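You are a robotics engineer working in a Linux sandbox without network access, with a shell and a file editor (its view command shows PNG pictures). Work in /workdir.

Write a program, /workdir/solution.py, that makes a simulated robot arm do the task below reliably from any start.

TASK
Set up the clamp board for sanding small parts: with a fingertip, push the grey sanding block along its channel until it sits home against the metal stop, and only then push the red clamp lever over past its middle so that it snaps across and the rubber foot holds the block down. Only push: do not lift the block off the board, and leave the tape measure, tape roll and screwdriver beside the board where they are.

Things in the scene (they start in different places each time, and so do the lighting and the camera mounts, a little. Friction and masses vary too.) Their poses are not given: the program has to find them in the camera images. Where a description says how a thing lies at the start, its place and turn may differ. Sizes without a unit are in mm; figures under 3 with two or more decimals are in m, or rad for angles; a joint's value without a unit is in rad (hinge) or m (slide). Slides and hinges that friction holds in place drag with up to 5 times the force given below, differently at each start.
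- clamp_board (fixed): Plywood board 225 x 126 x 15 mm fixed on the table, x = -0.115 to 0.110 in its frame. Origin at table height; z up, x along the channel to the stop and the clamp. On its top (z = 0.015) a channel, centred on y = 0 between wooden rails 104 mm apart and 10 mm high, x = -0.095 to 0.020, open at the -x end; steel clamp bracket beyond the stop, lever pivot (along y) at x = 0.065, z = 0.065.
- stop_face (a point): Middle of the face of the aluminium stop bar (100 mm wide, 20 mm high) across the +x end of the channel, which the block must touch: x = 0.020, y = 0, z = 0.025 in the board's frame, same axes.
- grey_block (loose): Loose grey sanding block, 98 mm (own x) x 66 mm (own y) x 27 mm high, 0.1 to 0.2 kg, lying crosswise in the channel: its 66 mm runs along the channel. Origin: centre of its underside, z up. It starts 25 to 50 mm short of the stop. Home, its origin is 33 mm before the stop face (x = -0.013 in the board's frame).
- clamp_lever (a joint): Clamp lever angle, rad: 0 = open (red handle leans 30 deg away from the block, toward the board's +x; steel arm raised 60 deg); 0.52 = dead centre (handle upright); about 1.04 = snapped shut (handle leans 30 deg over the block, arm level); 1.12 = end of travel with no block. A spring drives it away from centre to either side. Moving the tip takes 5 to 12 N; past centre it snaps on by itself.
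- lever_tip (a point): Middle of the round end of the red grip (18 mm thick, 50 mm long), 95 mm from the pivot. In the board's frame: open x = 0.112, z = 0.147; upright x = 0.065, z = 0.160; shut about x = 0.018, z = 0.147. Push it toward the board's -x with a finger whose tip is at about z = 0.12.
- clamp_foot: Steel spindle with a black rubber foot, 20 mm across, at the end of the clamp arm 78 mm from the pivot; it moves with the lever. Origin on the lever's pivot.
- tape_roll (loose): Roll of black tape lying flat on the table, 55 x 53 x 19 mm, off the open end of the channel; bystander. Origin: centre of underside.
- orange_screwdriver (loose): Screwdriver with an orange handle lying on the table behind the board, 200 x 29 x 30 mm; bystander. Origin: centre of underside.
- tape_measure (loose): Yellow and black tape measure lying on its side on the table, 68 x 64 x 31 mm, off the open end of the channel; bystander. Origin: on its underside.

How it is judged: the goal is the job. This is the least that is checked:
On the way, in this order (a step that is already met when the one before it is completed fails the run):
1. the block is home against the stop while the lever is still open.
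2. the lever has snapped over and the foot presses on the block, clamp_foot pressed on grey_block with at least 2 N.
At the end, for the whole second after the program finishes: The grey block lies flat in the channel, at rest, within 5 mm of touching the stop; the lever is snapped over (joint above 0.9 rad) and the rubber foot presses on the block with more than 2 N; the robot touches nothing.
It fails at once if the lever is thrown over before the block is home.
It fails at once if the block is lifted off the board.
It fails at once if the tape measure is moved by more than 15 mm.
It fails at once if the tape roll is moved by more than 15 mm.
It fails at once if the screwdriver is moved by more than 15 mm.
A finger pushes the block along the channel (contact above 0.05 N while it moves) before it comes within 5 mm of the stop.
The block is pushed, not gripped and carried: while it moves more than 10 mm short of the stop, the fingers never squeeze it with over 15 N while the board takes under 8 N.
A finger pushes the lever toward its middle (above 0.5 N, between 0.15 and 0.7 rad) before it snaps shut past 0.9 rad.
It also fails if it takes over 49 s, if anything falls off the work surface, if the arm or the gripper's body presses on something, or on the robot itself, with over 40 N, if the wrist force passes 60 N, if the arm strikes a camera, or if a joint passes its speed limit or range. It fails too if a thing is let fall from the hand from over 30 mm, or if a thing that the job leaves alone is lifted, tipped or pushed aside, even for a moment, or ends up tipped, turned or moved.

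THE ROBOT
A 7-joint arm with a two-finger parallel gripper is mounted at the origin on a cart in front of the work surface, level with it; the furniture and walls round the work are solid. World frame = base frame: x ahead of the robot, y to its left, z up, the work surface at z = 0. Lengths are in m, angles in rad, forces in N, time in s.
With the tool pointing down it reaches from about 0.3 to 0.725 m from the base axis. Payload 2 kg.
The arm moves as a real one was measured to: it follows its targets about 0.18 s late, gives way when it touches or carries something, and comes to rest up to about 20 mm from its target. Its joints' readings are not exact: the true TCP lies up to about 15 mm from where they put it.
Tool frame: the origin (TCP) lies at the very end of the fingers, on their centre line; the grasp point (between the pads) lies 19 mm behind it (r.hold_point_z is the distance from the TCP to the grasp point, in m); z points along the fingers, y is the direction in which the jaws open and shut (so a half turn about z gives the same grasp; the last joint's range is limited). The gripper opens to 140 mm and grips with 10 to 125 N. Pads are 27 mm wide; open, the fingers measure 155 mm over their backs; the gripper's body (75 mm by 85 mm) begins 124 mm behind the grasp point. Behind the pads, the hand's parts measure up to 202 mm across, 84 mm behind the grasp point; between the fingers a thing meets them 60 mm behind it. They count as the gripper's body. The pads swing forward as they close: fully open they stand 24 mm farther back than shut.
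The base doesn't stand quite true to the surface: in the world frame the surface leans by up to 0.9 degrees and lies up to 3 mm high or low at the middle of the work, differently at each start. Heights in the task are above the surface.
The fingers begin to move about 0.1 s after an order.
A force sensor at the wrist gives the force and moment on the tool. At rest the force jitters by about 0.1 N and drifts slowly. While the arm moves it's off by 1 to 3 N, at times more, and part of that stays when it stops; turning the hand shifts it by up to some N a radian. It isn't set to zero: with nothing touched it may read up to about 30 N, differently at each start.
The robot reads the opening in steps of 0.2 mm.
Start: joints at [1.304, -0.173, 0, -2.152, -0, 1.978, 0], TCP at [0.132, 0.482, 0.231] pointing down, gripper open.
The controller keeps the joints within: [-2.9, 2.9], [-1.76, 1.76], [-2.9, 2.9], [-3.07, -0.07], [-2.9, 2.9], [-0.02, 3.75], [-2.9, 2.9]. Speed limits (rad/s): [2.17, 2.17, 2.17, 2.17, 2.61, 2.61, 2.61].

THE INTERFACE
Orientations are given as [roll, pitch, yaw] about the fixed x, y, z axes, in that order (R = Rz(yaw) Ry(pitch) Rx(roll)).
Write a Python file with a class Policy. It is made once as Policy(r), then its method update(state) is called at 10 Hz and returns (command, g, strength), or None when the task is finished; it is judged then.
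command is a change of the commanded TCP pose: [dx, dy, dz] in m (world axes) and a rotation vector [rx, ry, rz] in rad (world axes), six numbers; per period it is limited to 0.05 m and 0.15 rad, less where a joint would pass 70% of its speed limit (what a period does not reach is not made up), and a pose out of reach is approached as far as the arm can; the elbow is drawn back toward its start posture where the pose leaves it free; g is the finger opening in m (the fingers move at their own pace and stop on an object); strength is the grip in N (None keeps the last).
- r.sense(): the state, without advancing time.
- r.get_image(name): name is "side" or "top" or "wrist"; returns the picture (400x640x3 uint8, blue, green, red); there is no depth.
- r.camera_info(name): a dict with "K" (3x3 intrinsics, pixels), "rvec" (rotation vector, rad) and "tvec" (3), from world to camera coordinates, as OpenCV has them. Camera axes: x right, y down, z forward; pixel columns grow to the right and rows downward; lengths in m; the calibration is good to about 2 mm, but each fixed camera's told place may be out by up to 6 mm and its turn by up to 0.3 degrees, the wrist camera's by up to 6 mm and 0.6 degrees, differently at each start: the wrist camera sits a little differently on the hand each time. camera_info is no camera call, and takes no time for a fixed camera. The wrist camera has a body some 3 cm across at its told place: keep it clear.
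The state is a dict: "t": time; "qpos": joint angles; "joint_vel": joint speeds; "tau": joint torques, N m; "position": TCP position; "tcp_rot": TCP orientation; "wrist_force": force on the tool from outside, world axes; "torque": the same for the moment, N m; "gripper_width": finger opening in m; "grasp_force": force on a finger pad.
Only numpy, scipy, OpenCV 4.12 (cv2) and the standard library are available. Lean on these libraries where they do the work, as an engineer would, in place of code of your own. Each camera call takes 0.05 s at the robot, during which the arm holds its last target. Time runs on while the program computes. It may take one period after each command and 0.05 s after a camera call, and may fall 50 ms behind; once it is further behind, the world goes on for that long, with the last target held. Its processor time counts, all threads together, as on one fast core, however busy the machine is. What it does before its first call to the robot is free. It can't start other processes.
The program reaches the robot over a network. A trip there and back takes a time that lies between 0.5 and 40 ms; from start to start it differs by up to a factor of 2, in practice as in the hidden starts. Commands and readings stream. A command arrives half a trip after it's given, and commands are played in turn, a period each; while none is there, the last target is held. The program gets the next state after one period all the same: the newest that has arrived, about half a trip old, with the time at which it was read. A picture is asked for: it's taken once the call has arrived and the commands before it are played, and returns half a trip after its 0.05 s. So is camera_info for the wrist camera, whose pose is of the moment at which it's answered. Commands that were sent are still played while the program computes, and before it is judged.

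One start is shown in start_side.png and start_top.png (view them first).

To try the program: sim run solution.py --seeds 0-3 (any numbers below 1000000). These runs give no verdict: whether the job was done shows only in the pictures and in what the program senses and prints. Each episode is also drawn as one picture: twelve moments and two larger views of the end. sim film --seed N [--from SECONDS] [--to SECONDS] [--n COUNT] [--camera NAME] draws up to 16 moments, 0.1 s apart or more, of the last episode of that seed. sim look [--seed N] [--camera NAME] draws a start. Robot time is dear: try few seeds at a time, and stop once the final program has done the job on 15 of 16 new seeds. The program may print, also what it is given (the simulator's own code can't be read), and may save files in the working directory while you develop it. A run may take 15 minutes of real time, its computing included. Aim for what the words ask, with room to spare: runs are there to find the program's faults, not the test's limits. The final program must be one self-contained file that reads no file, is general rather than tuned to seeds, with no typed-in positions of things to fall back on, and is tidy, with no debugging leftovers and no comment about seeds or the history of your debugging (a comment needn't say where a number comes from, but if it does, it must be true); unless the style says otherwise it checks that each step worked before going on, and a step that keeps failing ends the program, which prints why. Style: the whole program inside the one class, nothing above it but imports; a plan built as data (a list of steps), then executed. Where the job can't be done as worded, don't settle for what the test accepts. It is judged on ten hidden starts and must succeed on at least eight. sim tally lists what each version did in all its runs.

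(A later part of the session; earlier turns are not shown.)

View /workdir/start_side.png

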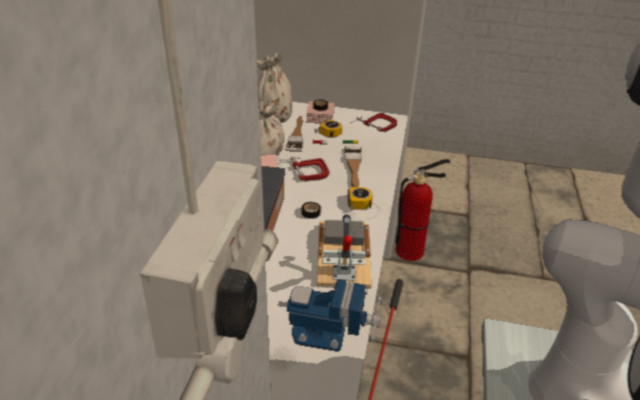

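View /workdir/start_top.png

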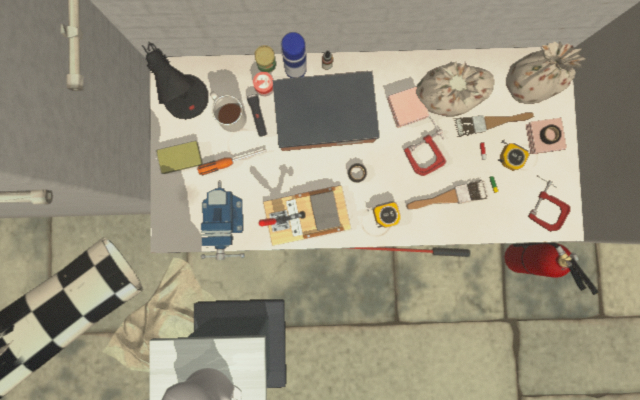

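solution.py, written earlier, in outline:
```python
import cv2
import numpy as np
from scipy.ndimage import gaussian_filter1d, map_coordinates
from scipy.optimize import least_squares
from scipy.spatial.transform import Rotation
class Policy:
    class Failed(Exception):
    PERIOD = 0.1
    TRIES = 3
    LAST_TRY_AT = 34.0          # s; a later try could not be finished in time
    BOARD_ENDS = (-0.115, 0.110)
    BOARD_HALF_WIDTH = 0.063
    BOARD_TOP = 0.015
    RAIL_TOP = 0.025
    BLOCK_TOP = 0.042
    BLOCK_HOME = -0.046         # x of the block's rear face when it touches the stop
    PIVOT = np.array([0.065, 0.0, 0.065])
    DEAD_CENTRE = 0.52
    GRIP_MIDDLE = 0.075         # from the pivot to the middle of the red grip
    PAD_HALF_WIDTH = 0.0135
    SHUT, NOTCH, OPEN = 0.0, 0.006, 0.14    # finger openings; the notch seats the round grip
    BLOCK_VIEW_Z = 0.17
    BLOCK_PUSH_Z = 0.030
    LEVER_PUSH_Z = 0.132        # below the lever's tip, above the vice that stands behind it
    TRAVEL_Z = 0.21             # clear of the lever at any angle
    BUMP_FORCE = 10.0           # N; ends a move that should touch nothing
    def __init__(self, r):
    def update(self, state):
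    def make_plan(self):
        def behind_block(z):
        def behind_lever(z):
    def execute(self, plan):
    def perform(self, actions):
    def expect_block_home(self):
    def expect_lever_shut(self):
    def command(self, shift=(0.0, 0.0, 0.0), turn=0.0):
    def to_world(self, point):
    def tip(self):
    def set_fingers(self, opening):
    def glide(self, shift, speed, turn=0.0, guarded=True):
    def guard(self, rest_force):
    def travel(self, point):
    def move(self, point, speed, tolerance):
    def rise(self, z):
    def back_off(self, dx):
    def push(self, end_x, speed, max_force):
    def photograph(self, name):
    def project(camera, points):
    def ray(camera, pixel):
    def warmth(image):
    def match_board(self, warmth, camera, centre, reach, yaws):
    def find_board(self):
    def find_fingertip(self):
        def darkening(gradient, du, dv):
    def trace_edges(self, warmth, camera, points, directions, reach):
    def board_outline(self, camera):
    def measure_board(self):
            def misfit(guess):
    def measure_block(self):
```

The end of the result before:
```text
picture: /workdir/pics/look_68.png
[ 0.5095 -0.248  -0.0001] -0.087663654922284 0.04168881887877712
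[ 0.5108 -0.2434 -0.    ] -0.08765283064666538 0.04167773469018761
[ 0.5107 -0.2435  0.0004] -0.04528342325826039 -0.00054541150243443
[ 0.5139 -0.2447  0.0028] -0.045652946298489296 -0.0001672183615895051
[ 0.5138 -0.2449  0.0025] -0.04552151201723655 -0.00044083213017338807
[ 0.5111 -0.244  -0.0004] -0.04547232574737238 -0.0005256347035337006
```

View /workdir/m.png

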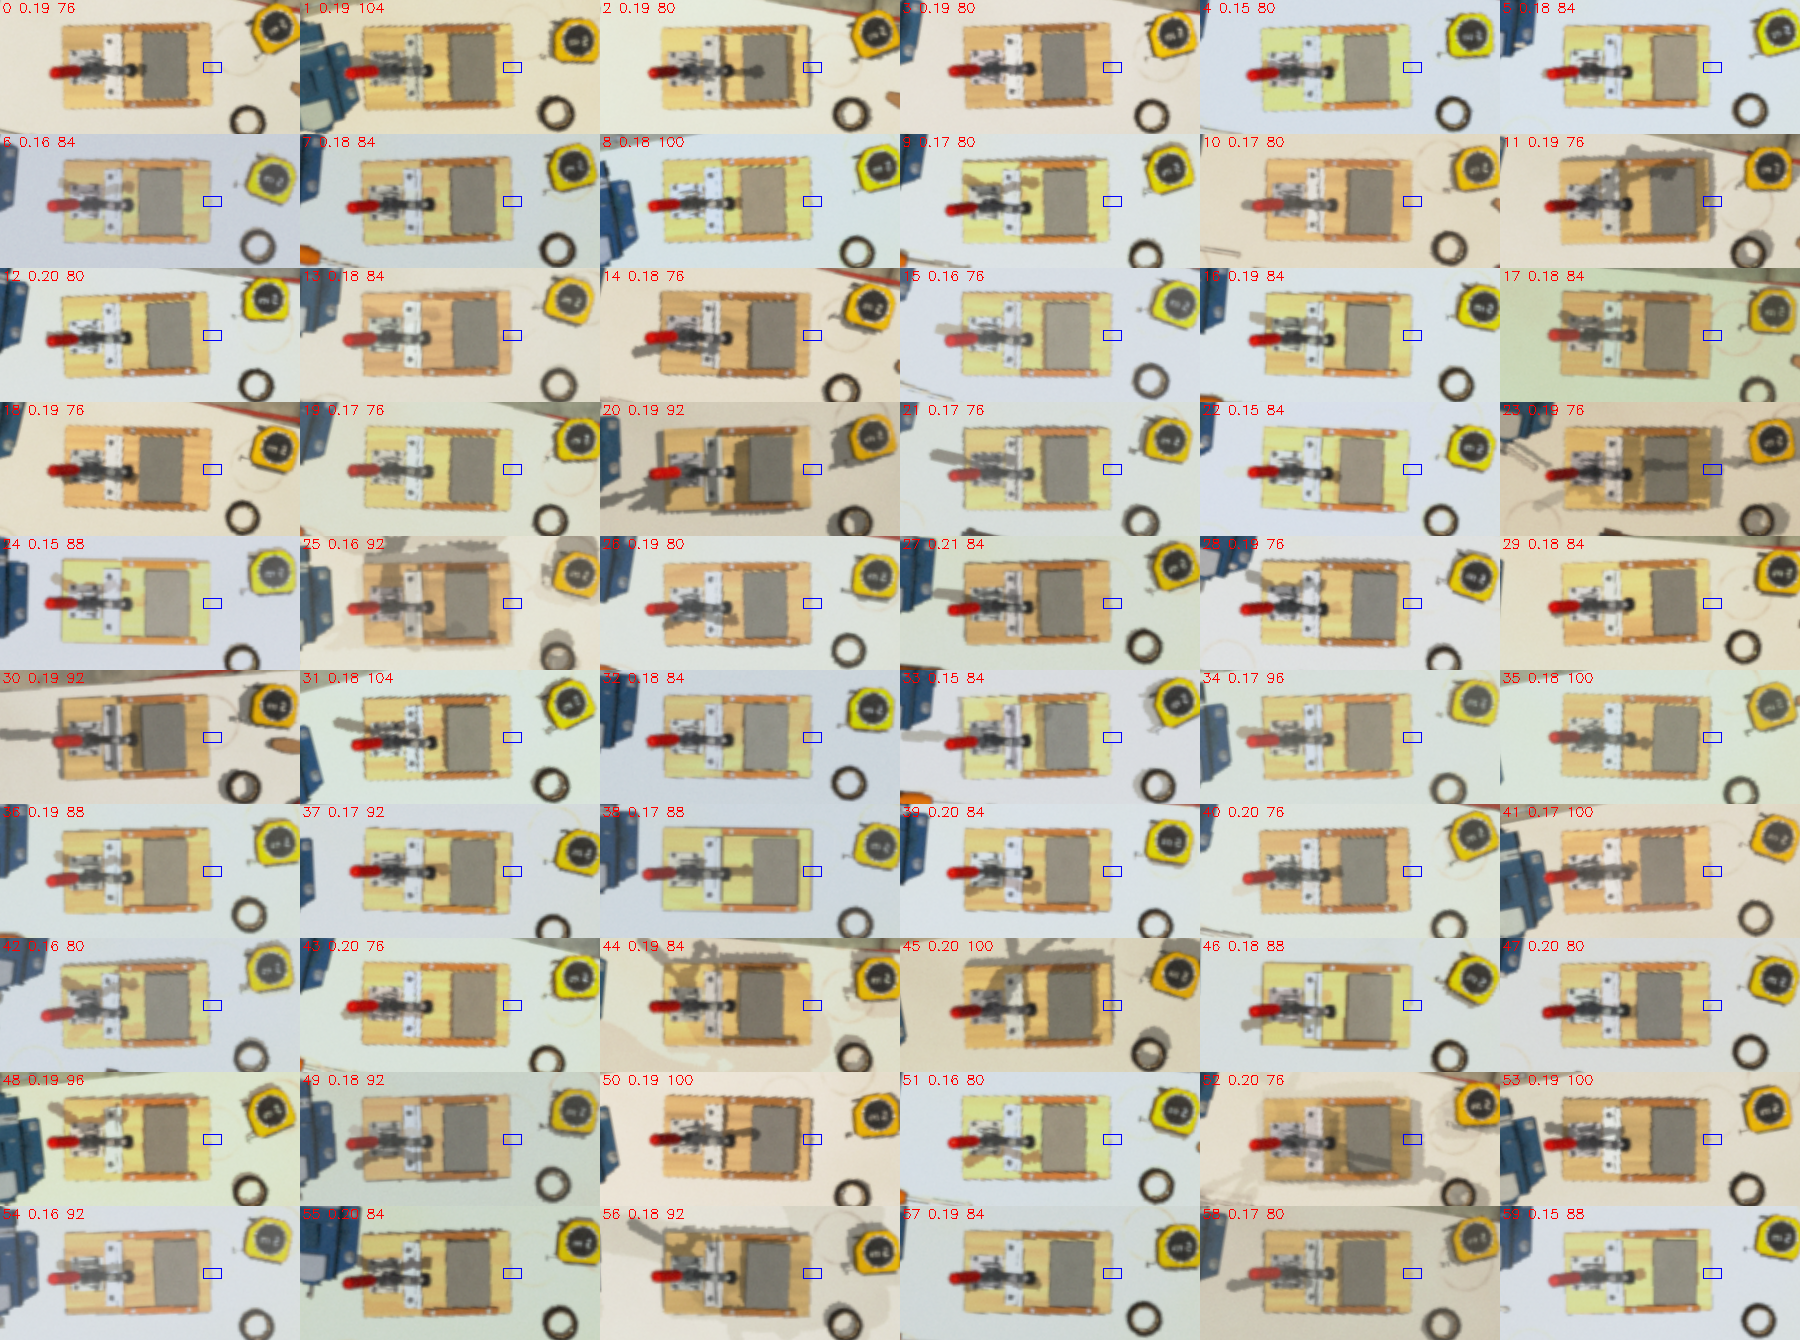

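```bash
cd /workdir; cat solution.py tail.txt > dbg.py; for s in 4 23 25 55; do sim run dbg.py --seeds $s; done
```

```text
seed 4: ran (44.38 s)
  peaks (forces smoothed over 0.04 s; joint_speed as a share of its limit): {'wrist_N': 7.78, 'joint_speed': 0.34}
  printed:
    7.0 find_fingertip [0.8 2.  0. ]
    7.0 measure_block [ 533.4 -325.1   -2.5] [ 0.2  0.9 78.4] rear -82.4 gap 38.6
    11.8 move [-104.9    0.5   31.1]
    15.2 push [-53.8   0.3  31.8] Fend [-6.2  0.2 -0.4] Fmax [6.2 0.6 0.7]
    push the block home, try 1: the block is not to be seen in the channel
    23.8 move [-105.     0.7   31.2]
    27.1 push [-53.9   0.3  31.3] Fend [-6.6  0.8 -1. ] Fmax [6.6 0.9 1.2]
    push the block home, try 2: the block is not to be seen in the channel
    35.9 move [-104.7    0.6   31.2]
    39.1 push [-53.7   0.2  31.2] Fend [-6.3  0.5 -1.3] Fmax [6.3 0.8 1.3]
    push the block home, try 3: the block is not to be seen in the channel
    Giving up: could not push the block home.
    log 138458
seed 4 drawn, picture: /workdir/pics/film_4_4.png
1 run
seed 23: ran (31.95 s, 0.05 s of it while the program computed)
  peaks (forces smoothed over 0.04 s; joint_speed as a share of its limit): {'wrist_N': 14.81, 'joint_speed': 0.31}
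  printed:
    7.0 find_fingertip [-4.9  3.2  0. ]
    7.0 measure_block [ 565.7 -261.5    6.1] [-0.8  1.2 78.7] rear -78.7 gap 33.1
    13.9 move [-101.7   -1.4   27.4]
    17.1 push [-55.1  -1.6  27.7] Fend [-6.7  0.4  0.1] Fmax [6.7 0.6 1.2]
    21.1 measure_block [ 568.2 -262.3   10.1] [-0.7  2.3 78.6] rear -45.9 gap -0.1
    21.1 measure_lever [ 568.3 -262.3   10.4] [-0.7  2.1 78.6] angle 0.00 y 1.1
    25.3 move [143.    0.3 131.5]
    27.8 push [ 69.1   2.5 120.5] Fend [0.3 0.4 0.7] Fmax [ 9.1  6.2 10.6]
    30.4 measure_lever [ 568.2 -262.2   10.4] [-0.7  2.1 78.6] angle 1.04 y 1.0
    30.4 measure_block [ 568.3 -262.3   10.4] [-0.8  2.1 78.6] rear -45.7 gap -0.2
    Done: block -0.2 mm from the stop, lever at 1.04 rad.
    log 159516
seed 23 drawn, picture: /workdir/pics/film_5_23.png
1 run
seed 25: ran (30.87 s)
  peaks (forces smoothed over 0.04 s; joint_speed as a share of its limit): {'wrist_N': 12.8, 'joint_speed': 0.33}
  printed:
    6.8 find_fingertip [-4.1 -2.4  0. ]
    6.8 measure_block [ 506.2 -276.2    0.5] [ 0.9  0.8 93.9] rear -80.3 gap 34.5
    12.8 move [-102.8   -0.1   27.1]
    16.2 push [-56.4  -0.5  27.9] Fend [-6.3  0.5 -0.5] Fmax [6.3 0.6 1. ]
    20.3 measure_block [ 509.2 -276.6    2.8] [ 0.6  1.  93.8] rear -45.4 gap -0.6
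    20.3 measure_lever [ 509.4 -276.6    2.9] [ 0.6  1.1 93.8] angle -0.00 y -0.7
    24.1 move [143.6   0.1 132.5]
    26.6 push [ 70.8  -1.3 125.2] Fend [ 0.1 -0.  -0.4] Fmax [8.8 4.9 8.3]
    29.4 measure_lever [ 509.6 -276.5    3.3] [ 0.5  0.8 93.8] angle 1.01 y -0.7
    29.4 measure_block [ 509.5 -276.4    3.1] [ 0.8  1.  93.8] rear -45.5 gap -0.2
    Done: block -0.2 mm from the stop, lever at 1.01 rad.
    log 10126
seed 25 drawn, picture: /workdir/pics/film_6_25.png
1 run
seed 55: ran (31.69 s)
  peaks (forces smoothed over 0.04 s; joint_speed as a share of its limit): {'wrist_N': 12.39, 'joint_speed': 0.32}
  printed:
    6.9 find_fingertip [0.8 1.2 0. ]
    6.9 measure_block [ 529.  -238.6    5.7] [ 4.3  1.2 82.1] rear -83.3 gap 37.8
    13.8 move [-106.5   -1.7   27.9]
    17.2 push [-55.7  -1.5  28.5] Fend [-6.4  1.1  0.2] Fmax [6.4 1.1 0.8]
    21.2 measure_block [ 532.8 -240.1    6.2] [ 0.4  2.5 82.2] rear -46.6 gap 0.6
    21.2 measure_lever [ 533.  -240.1    6.2] [ 0.4  2.6 82.2] angle 0.04 y 2.0
    25.0 move [142.9   3.3 132.5]
    27.5 push [ 70.8   6.7 125.4] Fend [ 0.2 -0.3 -0.2] Fmax [9.1 5.  7.6]
    30.1 measure_lever [ 533.  -239.8    6.9] [ 0.7  2.3 82.2] angle 1.07 y 2.3
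    30.1 measure_block [ 533.  -239.7    6.9] [ 0.7  2.3 82.2] rear -46.2 gap 0.3
    Done: block 0.3 mm from the stop, lever at 1.07 rad.
    log 7572
seed 55 drawn, picture: /workdir/pics/film_7_55.png
1 run
```

```bash
cd /workdir; cat > v2.py <<'E'
import cv2,numpy as np,pickle,sys
from solution import Policy
o=[]
for id,k in [(138458,2),(138458,3),(7572,2),(7572,3),(10126,3),(159516,3)]:
    log,sh=pickle.load(open('d/r_%06d.pkl'%id,'rb'))
    im=sh[k][1][0];im=im[20:260,250:390] if k==2 else im[100:340,250:390]
    w=cv2.cvtColor(np.clip(Policy.warmth(im)*600+40,0,255).astype(np.uint8),cv2.COLOR_GRAY2BGR)
    o.append(np.vstack([cv2.resize(x,None,fx=2.3,fy=2.3,interpolation=cv2.INTER_CUBIC) for x in (im,w)]))
cv2.imwrite('m.png',np.hstack(o))
np.set_printoptions(precision=1,suppress=True,linewidth=200)
for id in (159516,7572):
  log,sh=pickle.load(open('d/r_%06d.pkl'%id,'rb'));print(id)
  for j,(n,st,tg,o,A) in enumerate(log):
    if (7<st['t']<14.5 and j%2==0 and id==159516) or 24.5<st['t']<28.7: print(n,round(st['t'],1),(st['position']-o)@A*1e3,(tg-o)@A*1e3,(st['wrist_force']-log[70][1]['wrist_force'])@A,np.abs(st['joint_vel']).max().round(3))
E
python3 v2.py
```

View /workdir/m.png

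```text
159516
move 7.4 [-98.5  -2.9 159.7] [-103.4   -4.2  169.5] [0. 0. 0.] 0.005
move 7.6 [-98.7  -3.  160.4] [-104.9   -2.6  174.9] [ 0.3  0.1 -0.4] 0.04
move 7.8 [-100.6   -3.3  164.3] [-105.1   -2.3  175.9] [ 0.7  0.4 -0.2] 0.052
move 8.0 [-102.6   -3.8  168.9] [-105.1   -2.3  175.9] [ 0.5  0.5 -0.1] 0.044
move 8.2 [-102.7   -3.9  169.7] [-105.1   -2.3  175.9] [ 0.3  0.4 -0.2] 0.044
move 8.4 [-102.3   -4.   169.6] [-105.1   -2.3  175.9] [ 0.3  0.2 -0. ] 0.038
move 8.6 [-102.3   -3.9  169.4] [-105.1   -2.3  175.9] [ 0.4  0.2 -0.1] 0.034
move 8.8 [-102.3   -3.9  169.3] [-105.1   -2.3  175.9] [0.5 0.1 0. ] 0.033
move 9.0 [-102.3   -3.8  169.2] [-105.1   -2.3  175.9] [ 0.5  0.2 -0.2] 0.029
move 9.2 [-102.2   -3.8  169.1] [-105.1   -2.3  175.9] [ 0.7  0.3 -0.2] 0.026
move 9.4 [-102.2   -3.8  169. ] [-105.    -1.9  166.4] [ 0.6  0.3 -0.2] 0.025
move 9.6 [-102.1   -3.6  168.8] [-104.8   -1.1  143.2] [0.5 0.1 0.3] 0.024
move 9.8 [-101.1   -0.6  159.8] [-104.7   -0.6  114. ] [0.7 0.  1. ] 0.219
move 10.0 [-100.7    1.2  133.9] [-104.7   -0.4   86.7] [0.6 0.9 0.6] 0.332
move 10.2 [-100.5    2.4  102.2] [-104.7   -0.5   69.3] [ 0.7 -0.5 -0.7] 0.302
move 10.4 [-100.4    3.2   77. ] [-104.8   -0.8   66.8] [ 0.1  0.3 -0.7] 0.186
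move 10.6 [-100.3    3.2   65.4] [-104.8   -0.8   66.8] [ 0.1  0.1 -0.3] 0.033
move 10.8 [-100.4    2.7   64.9] [-105.1   -1.9   64.8] [0.4 0.5 0.1] 0.012
move 11.0 [-100.4    2.4   64.9] [-105.5   -2.9   62.9] [ 0.3  0.3 -0.1] 0.013
move 11.2 [-100.4    2.1   64.8] [-105.8   -3.8   60.9] [0.2 0.2 0. ] 0.013
move 11.4 [-100.4    1.8   63.2] [-106.1   -4.6   59.4] [ 0.5  0.3 -0. ] 0.02
move 11.6 [-100.5    1.6   60.9] [-106.2   -5.    57.7] [ 0.  -0.   0.3] 0.019
move 11.8 [-100.6    1.5   59.3] [-106.4   -5.4   49.3] [ 0.3 -0.   0. ] 0.013
move 12.0 [-100.9    0.7   56.1] [-106.6   -5.9   37.9] [0.3 0.2 0.4] 0.06
move 12.2 [-101.5   -0.4   46.7] [-106.7   -6.1   29.5] [ 0.4  0.4 -0.2] 0.104
move 12.4 [-101.9   -1.    34.8] [-106.6   -6.1   28.1] [ 0.5  0.4 -0.3] 0.091
move 12.6 [-102.    -1.1   27.9] [-106.6   -6.1   28.1] [ 0.6  0.  -0.6] 0.023
move 12.8 [-102.    -1.3   27.4] [-106.3   -5.6   29.2] [ 0.7 -0.1 -0. ] 0.005
move 13.0 [-101.9   -1.4   27.4] [-106.    -5.1   30.2] [ 0.7  0.1 -0.4] 0.005
move 13.2 [-101.8   -1.4   27.4] [-105.7   -4.5   31.3] [ 0.9  0.2 -0.2] 0.004
move 13.4 [-101.8   -1.4   27.4] [-105.5   -3.9   32.3] [ 0.6 -0.  -0.2] 0.003
move 13.6 [-101.7   -1.4   27.4] [-105.2   -3.4   33.4] [ 0.7  0.2 -0.3] 0.003
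move 13.8 [-101.7   -1.4   27.4] [-105.    -2.8   34.4] [ 0.7  0.2 -0.3] 0.003
push 14.0 [-101.8   -1.5   27.6] [-100.6   -2.8   34.4] [ 0.5  0.3 -0.4] 0.005
push 14.2 [-100.7   -2.4   28.4] [-96.2  -2.5  34. ] [ 0.6  0.5 -0.3] 0.027
push 14.4 [-97.1  -3.9  28.8] [-91.8  -1.7  33.5] [ 0.4  0.2 -0.2] 0.032
move 24.6 [142.6  -0.4 167.6] [143.3  -4.6 142.7] [ 0.1  0.3 -0. ] 0.182
move 24.7 [142.8  -0.5 159.1] [143.4  -4.5 137.2] [0.1 0.  0.2] 0.182
move 24.8 [142.9  -0.4 151. ] [143.4  -4.4 133.5] [ 0.5  0.4 -0. ] 0.17
move 24.9 [143.   -0.3 143.8] [143.4  -4.3 132.1] [-0.   0.1 -0.3] 0.145
move 25.0 [143.1  -0.1 137.9] [143.4  -4.3 132.1] [0.5 0.  0.2] 0.109
move 25.1 [143.1   0.1 133.8] [143.4  -4.3 132.1] [ 0.2  0.5 -0.3] 0.063
move 25.2 [143.1   0.3 131.7] [143.4  -4.3 132.1] [ 0.3 -0.  -0.4] 0.021
push 25.3 [143.    0.3 131.5] [139.9  -4.3 132.1] [ 0.3 -0.1 -0.2] 0.011
push 25.4 [143.    0.2 131.5] [136.4  -4.3 132.1] [ 0.2  0.1 -0.1] 0.011
push 25.5 [142.5   0.1 131.5] [132.9  -4.2 132.1] [0.7 0.  0.1] 0.02
push 25.6 [140.6   0.1 131.4] [129.4  -4.2 132.1] [ 0.8  0.4 -0.3] 0.044
push 25.7 [137.4   0.1 131.2] [125.9  -4.1 132.2] [0.6 0.6 0.3] 0.054
push 25.8 [135.8   0.1 131.2] [122.4  -4.1 132.2] [3.2 0.6 0.5] 0.01
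push 25.9 [135.6   0.1 131.2] [118.9  -4.1 132.3] [4.1 0.4 0.4] 0.002
push 26.0 [135.5   0.1 131.2] [115.4  -4.  132.4] [4.9 0.5 0.9] 0.026
push 26.1 [135.4   0.2 131.1] [111.9  -4.  132.4] [5.6 0.6 1.3] 0.047
push 26.2 [135.3   0.2 131.1] [108.4  -3.9 132.5] [6.8 1.1 2.2] 0.05
push 26.3 [135.    0.1 131.2] [104.9  -3.9 132.5] [7.6 1.4 3.3] 0.048
push 26.4 [134.2  -0.  131.7] [101.4  -3.8 132.5] [8.  2.4 4.1] 0.045
push 26.5 [132.8  -0.3 132.5] [ 97.9  -3.7 132.3] [8.5 4.8 5.6] 0.044
push 26.6 [131.   -0.4 133.5] [ 94.4  -3.6 131.9] [9.1 5.5 6.3] 0.048
push 26.7 [128.6  -0.4 134.8] [ 90.9  -3.4 131.2] [9.  5.3 7.2] 0.055
push 26.8 [125.5  -0.4 136.3] [ 87.4  -3.3 130.2] [8.9 5.5 7.8] 0.059
push 26.9 [121.8  -0.4 138. ] [ 83.9  -3.1 128.9] [9.4 5.5 9.2] 0.061
push 27.0 [117.7  -0.4 139.6] [ 80.4  -3.  127.3] [ 9.1  6.1 10.4] 0.063
push 27.1 [113.2  -0.4 141. ] [ 76.9  -2.8 125.4] [ 7.7  5.3 10. ] 0.074
push 27.2 [106.8  -0.  140.6] [ 73.4  -2.7 123.5] [5.1 1.1 5.5] 0.115
push 27.3 [ 98.4   0.7 138.4] [ 69.9  -2.8 122.2] [3.5 1.1 3.8] 0.123
push 27.4 [ 89.6   1.4 134.1] [ 66.4  -3.  121.6] [1.3 0.9 1.4] 0.118
push 27.5 [ 81.6   1.6 128.5] [ 62.9  -3.3 122.2] [-0.2  0.   0.6] 0.1
push 27.6 [ 75.7   1.9 123.7] [ 59.4  -3.6 123.8] [ 0.2  0.3 -0.6] 0.073
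push 27.7 [ 71.8   2.2 121. ] [ 55.9  -4.  125.9] [ 0.7 -0.1 -0.2] 0.054
back_off 27.8 [ 69.1   2.5 120.5] [ 58.5  -4.  125.9] [0.6 0.3 0.5] 0.047
back_off 27.9 [ 66.4   2.6 120.6] [ 64.8  -4.  125.8] [ 0.8  0.3 -0.6] 0.049
back_off 28.0 [ 64.    2.1 121.3] [ 72.2  -3.9 125.8] [-0.2  0.1 -0.3] 0.023
back_off 28.1 [ 63.8   1.6 121.7] [ 78.5  -3.8 125.7] [ 0.3  0.3 -0.2] 0.01
back_off 28.2 [ 65.6   1.4 121.7] [ 81.1  -3.7 125.5] [-0.   0.2 -0.1] 0.032
back_off 28.3 [ 70.4   0.8 121.9] [ 81.1  -3.7 125.5] [ 0.2  0.2 -0.1] 0.061
back_off 28.4 [ 76.8   0.1 122.1] [ 81.1  -3.7 125.5] [ 0.2  0.1 -0.5] 0.067
back_off 28.5 [ 81.7  -0.4 122.3] [ 81.1  -3.7 125.5] [ 0.8  0.3 -0.3] 0.042
rise 28.6 [ 83.5  -0.5 122.4] [ 81.1  -3.7 130.4] [ 1.   0.2 -0.3] 0.005
7572
move 24.5 [143.6   4.6 135.5] [144.6  -2.2 133.5] [ 0.1  0.1 -0.2] 0.023
move 24.6 [143.4   4.4 135.4] [144.5  -2.7 132.8] [ 0.1  0.4 -0. ] 0.021
move 24.7 [143.2   4.1 135. ] [144.5  -3.1 132.2] [ 0.3 -0.   0. ] 0.021
move 24.8 [143.    3.8 134.3] [144.5  -3.4 131.7] [ 0.1  0.1 -0.1] 0.02
move 24.9 [143.    3.5 133.4] [144.5  -3.8 131.5] [-0.1  0.4  0.1] 0.019
push 25.0 [142.9   3.3 132.5] [141.   -3.8 131.5] [-0.2  0.1 -0. ] 0.018
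push 25.1 [142.9   3.1 131.8] [137.5  -3.7 131.6] [ 0.1 -0.1 -0.2] 0.017
push 25.2 [142.5   3.  131.3] [134.   -3.7 131.8] [ 0.3 -0.2 -0.2] 0.026
push 25.3 [140.6   3.1 131.2] [130.5  -3.6 132.1] [ 0.1 -0.4 -0.1] 0.047
push 25.4 [137.6   3.2 131. ] [127.   -3.6 132.4] [-0.1 -0.  -0.2] 0.058
push 25.5 [134.6   3.3 130.9] [123.5  -3.6 132.7] [ 3.7 -0.2  1. ] 0.067
push 25.6 [134.8   3.3 130.9] [120.   -3.6 133. ] [ 3.3 -0.2  0.9] 0.008
push 25.7 [134.6   3.3 130.9] [116.5  -3.6 133.4] [ 4.3 -0.1  1. ] 0.032
push 25.8 [134.5   3.2 130.9] [113.   -3.6 133.7] [5.7 0.2 1.2] 0.052
push 25.9 [134.3   3.2 131. ] [109.5  -3.5 134. ] [6.8 0.8 1.8] 0.054
push 26.0 [133.8   2.9 131.2] [106.   -3.5 134.3] [7.7 2.5 3.6] 0.052
push 26.1 [133.3   2.8 131.4] [102.5  -3.3 134.5] [8.1 3.8 4.7] 0.049
push 26.2 [132.3   2.7 132. ] [ 99.   -3.2 134.6] [8.1 4.8 5.7] 0.049
push 26.3 [130.4   2.7 133. ] [ 95.5  -3.1 134.5] [9.  4.6 6.3] 0.054
push 26.4 [127.8   2.7 134.4] [ 92.   -3.  134.1] [8.4 4.9 6.6] 0.057
push 26.5 [124.6   2.7 135.9] [ 88.5  -2.8 133.4] [8.8 5.1 7.6] 0.059
push 26.6 [120.6   2.2 137.1] [ 85.   -2.6 132.5] [6.6 2.4 6.5] 0.078
push 26.7 [115.2   1.3 138. ] [ 81.5  -2.2 131.4] [6.3 1.9 6.2] 0.088
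push 26.8 [109.3   0.7 138.8] [ 78.   -1.7 130.1] [5.5 3.5 7.4] 0.077
push 26.9 [103.4   0.9 138.7] [ 74.5  -1.2 128.9] [ 3.9 -0.4  3.8] 0.098
push 27.0 [ 96.9   1.5 138.2] [ 71.   -0.9 127.7] [ 2.5 -1.1  2.7] 0.107
push 27.1 [ 90.2   2.1 136.5] [ 67.5  -0.6 126.9] [ 0.9 -0.9  1.3] 0.102
push 27.2 [ 83.9   3.7 133.1] [ 64.   -0.7 126.8] [-0.   0.2  0.3] 0.092
push 27.3 [ 78.3   5.4 129.3] [ 60.5  -1.1 127.4] [ 0.3  0.1 -0.4] 0.081
push 27.4 [ 74.    6.2 126.6] [ 57.   -1.7 128.6] [-0.2 -0.2 -0.5] 0.065
back_off 27.5 [ 70.8   6.7 125.4] [ 59.7  -1.7 128.6] [ 0.1 -0.2 -0.2] 0.056
back_off 27.6 [ 67.9   6.8 125.6] [ 66.1  -1.7 128.6] [-0.2  0.4 -0.7] 0.053
back_off 27.7 [ 65.5   6.  126.5] [ 73.7  -1.6 128.5] [-0.6  0.2 -0.5] 0.022
back_off 27.8 [ 65.3   5.5 126.9] [ 80.1  -1.5 128.3] [-0.4 -0.3 -0.1] 0.006
back_off 27.9 [ 67.    5.2 127. ] [ 82.8  -1.4 128.2] [-0.9 -0.1 -0.3] 0.032
back_off 28.0 [ 71.7   4.5 127.2] [ 82.8  -1.4 128.2] [-0.9 -0.3 -0.5] 0.054
back_off 28.1 [ 78.    3.5 127.5] [ 82.8  -1.4 128.2] [ 0.1 -0.3  0.3] 0.063
back_off 28.2 [ 82.9   2.8 127.7] [ 82.8  -1.4 128.2] [0.4 0.1 0.5] 0.039
rise 28.3 [ 84.6   2.6 127.8] [ 82.8  -1.4 132.7] [ 0.8  0.1 -0. ] 0.004
rise 28.4 [ 84.7   2.6 127.8] [ 82.8  -1.4 144.5] [ 0.5 -0.1 -0. ] 0.001
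rise 28.5 [ 84.7   2.6 127.8] [ 82.8  -1.4 160.5] [ 0.2 -0.1 -0.1] 0.002
rise 28.6 [ 84.5   1.7 128.7] [ 82.8  -1.3 178. ] [ 0.1  1.1 -0.7] 0.046
```

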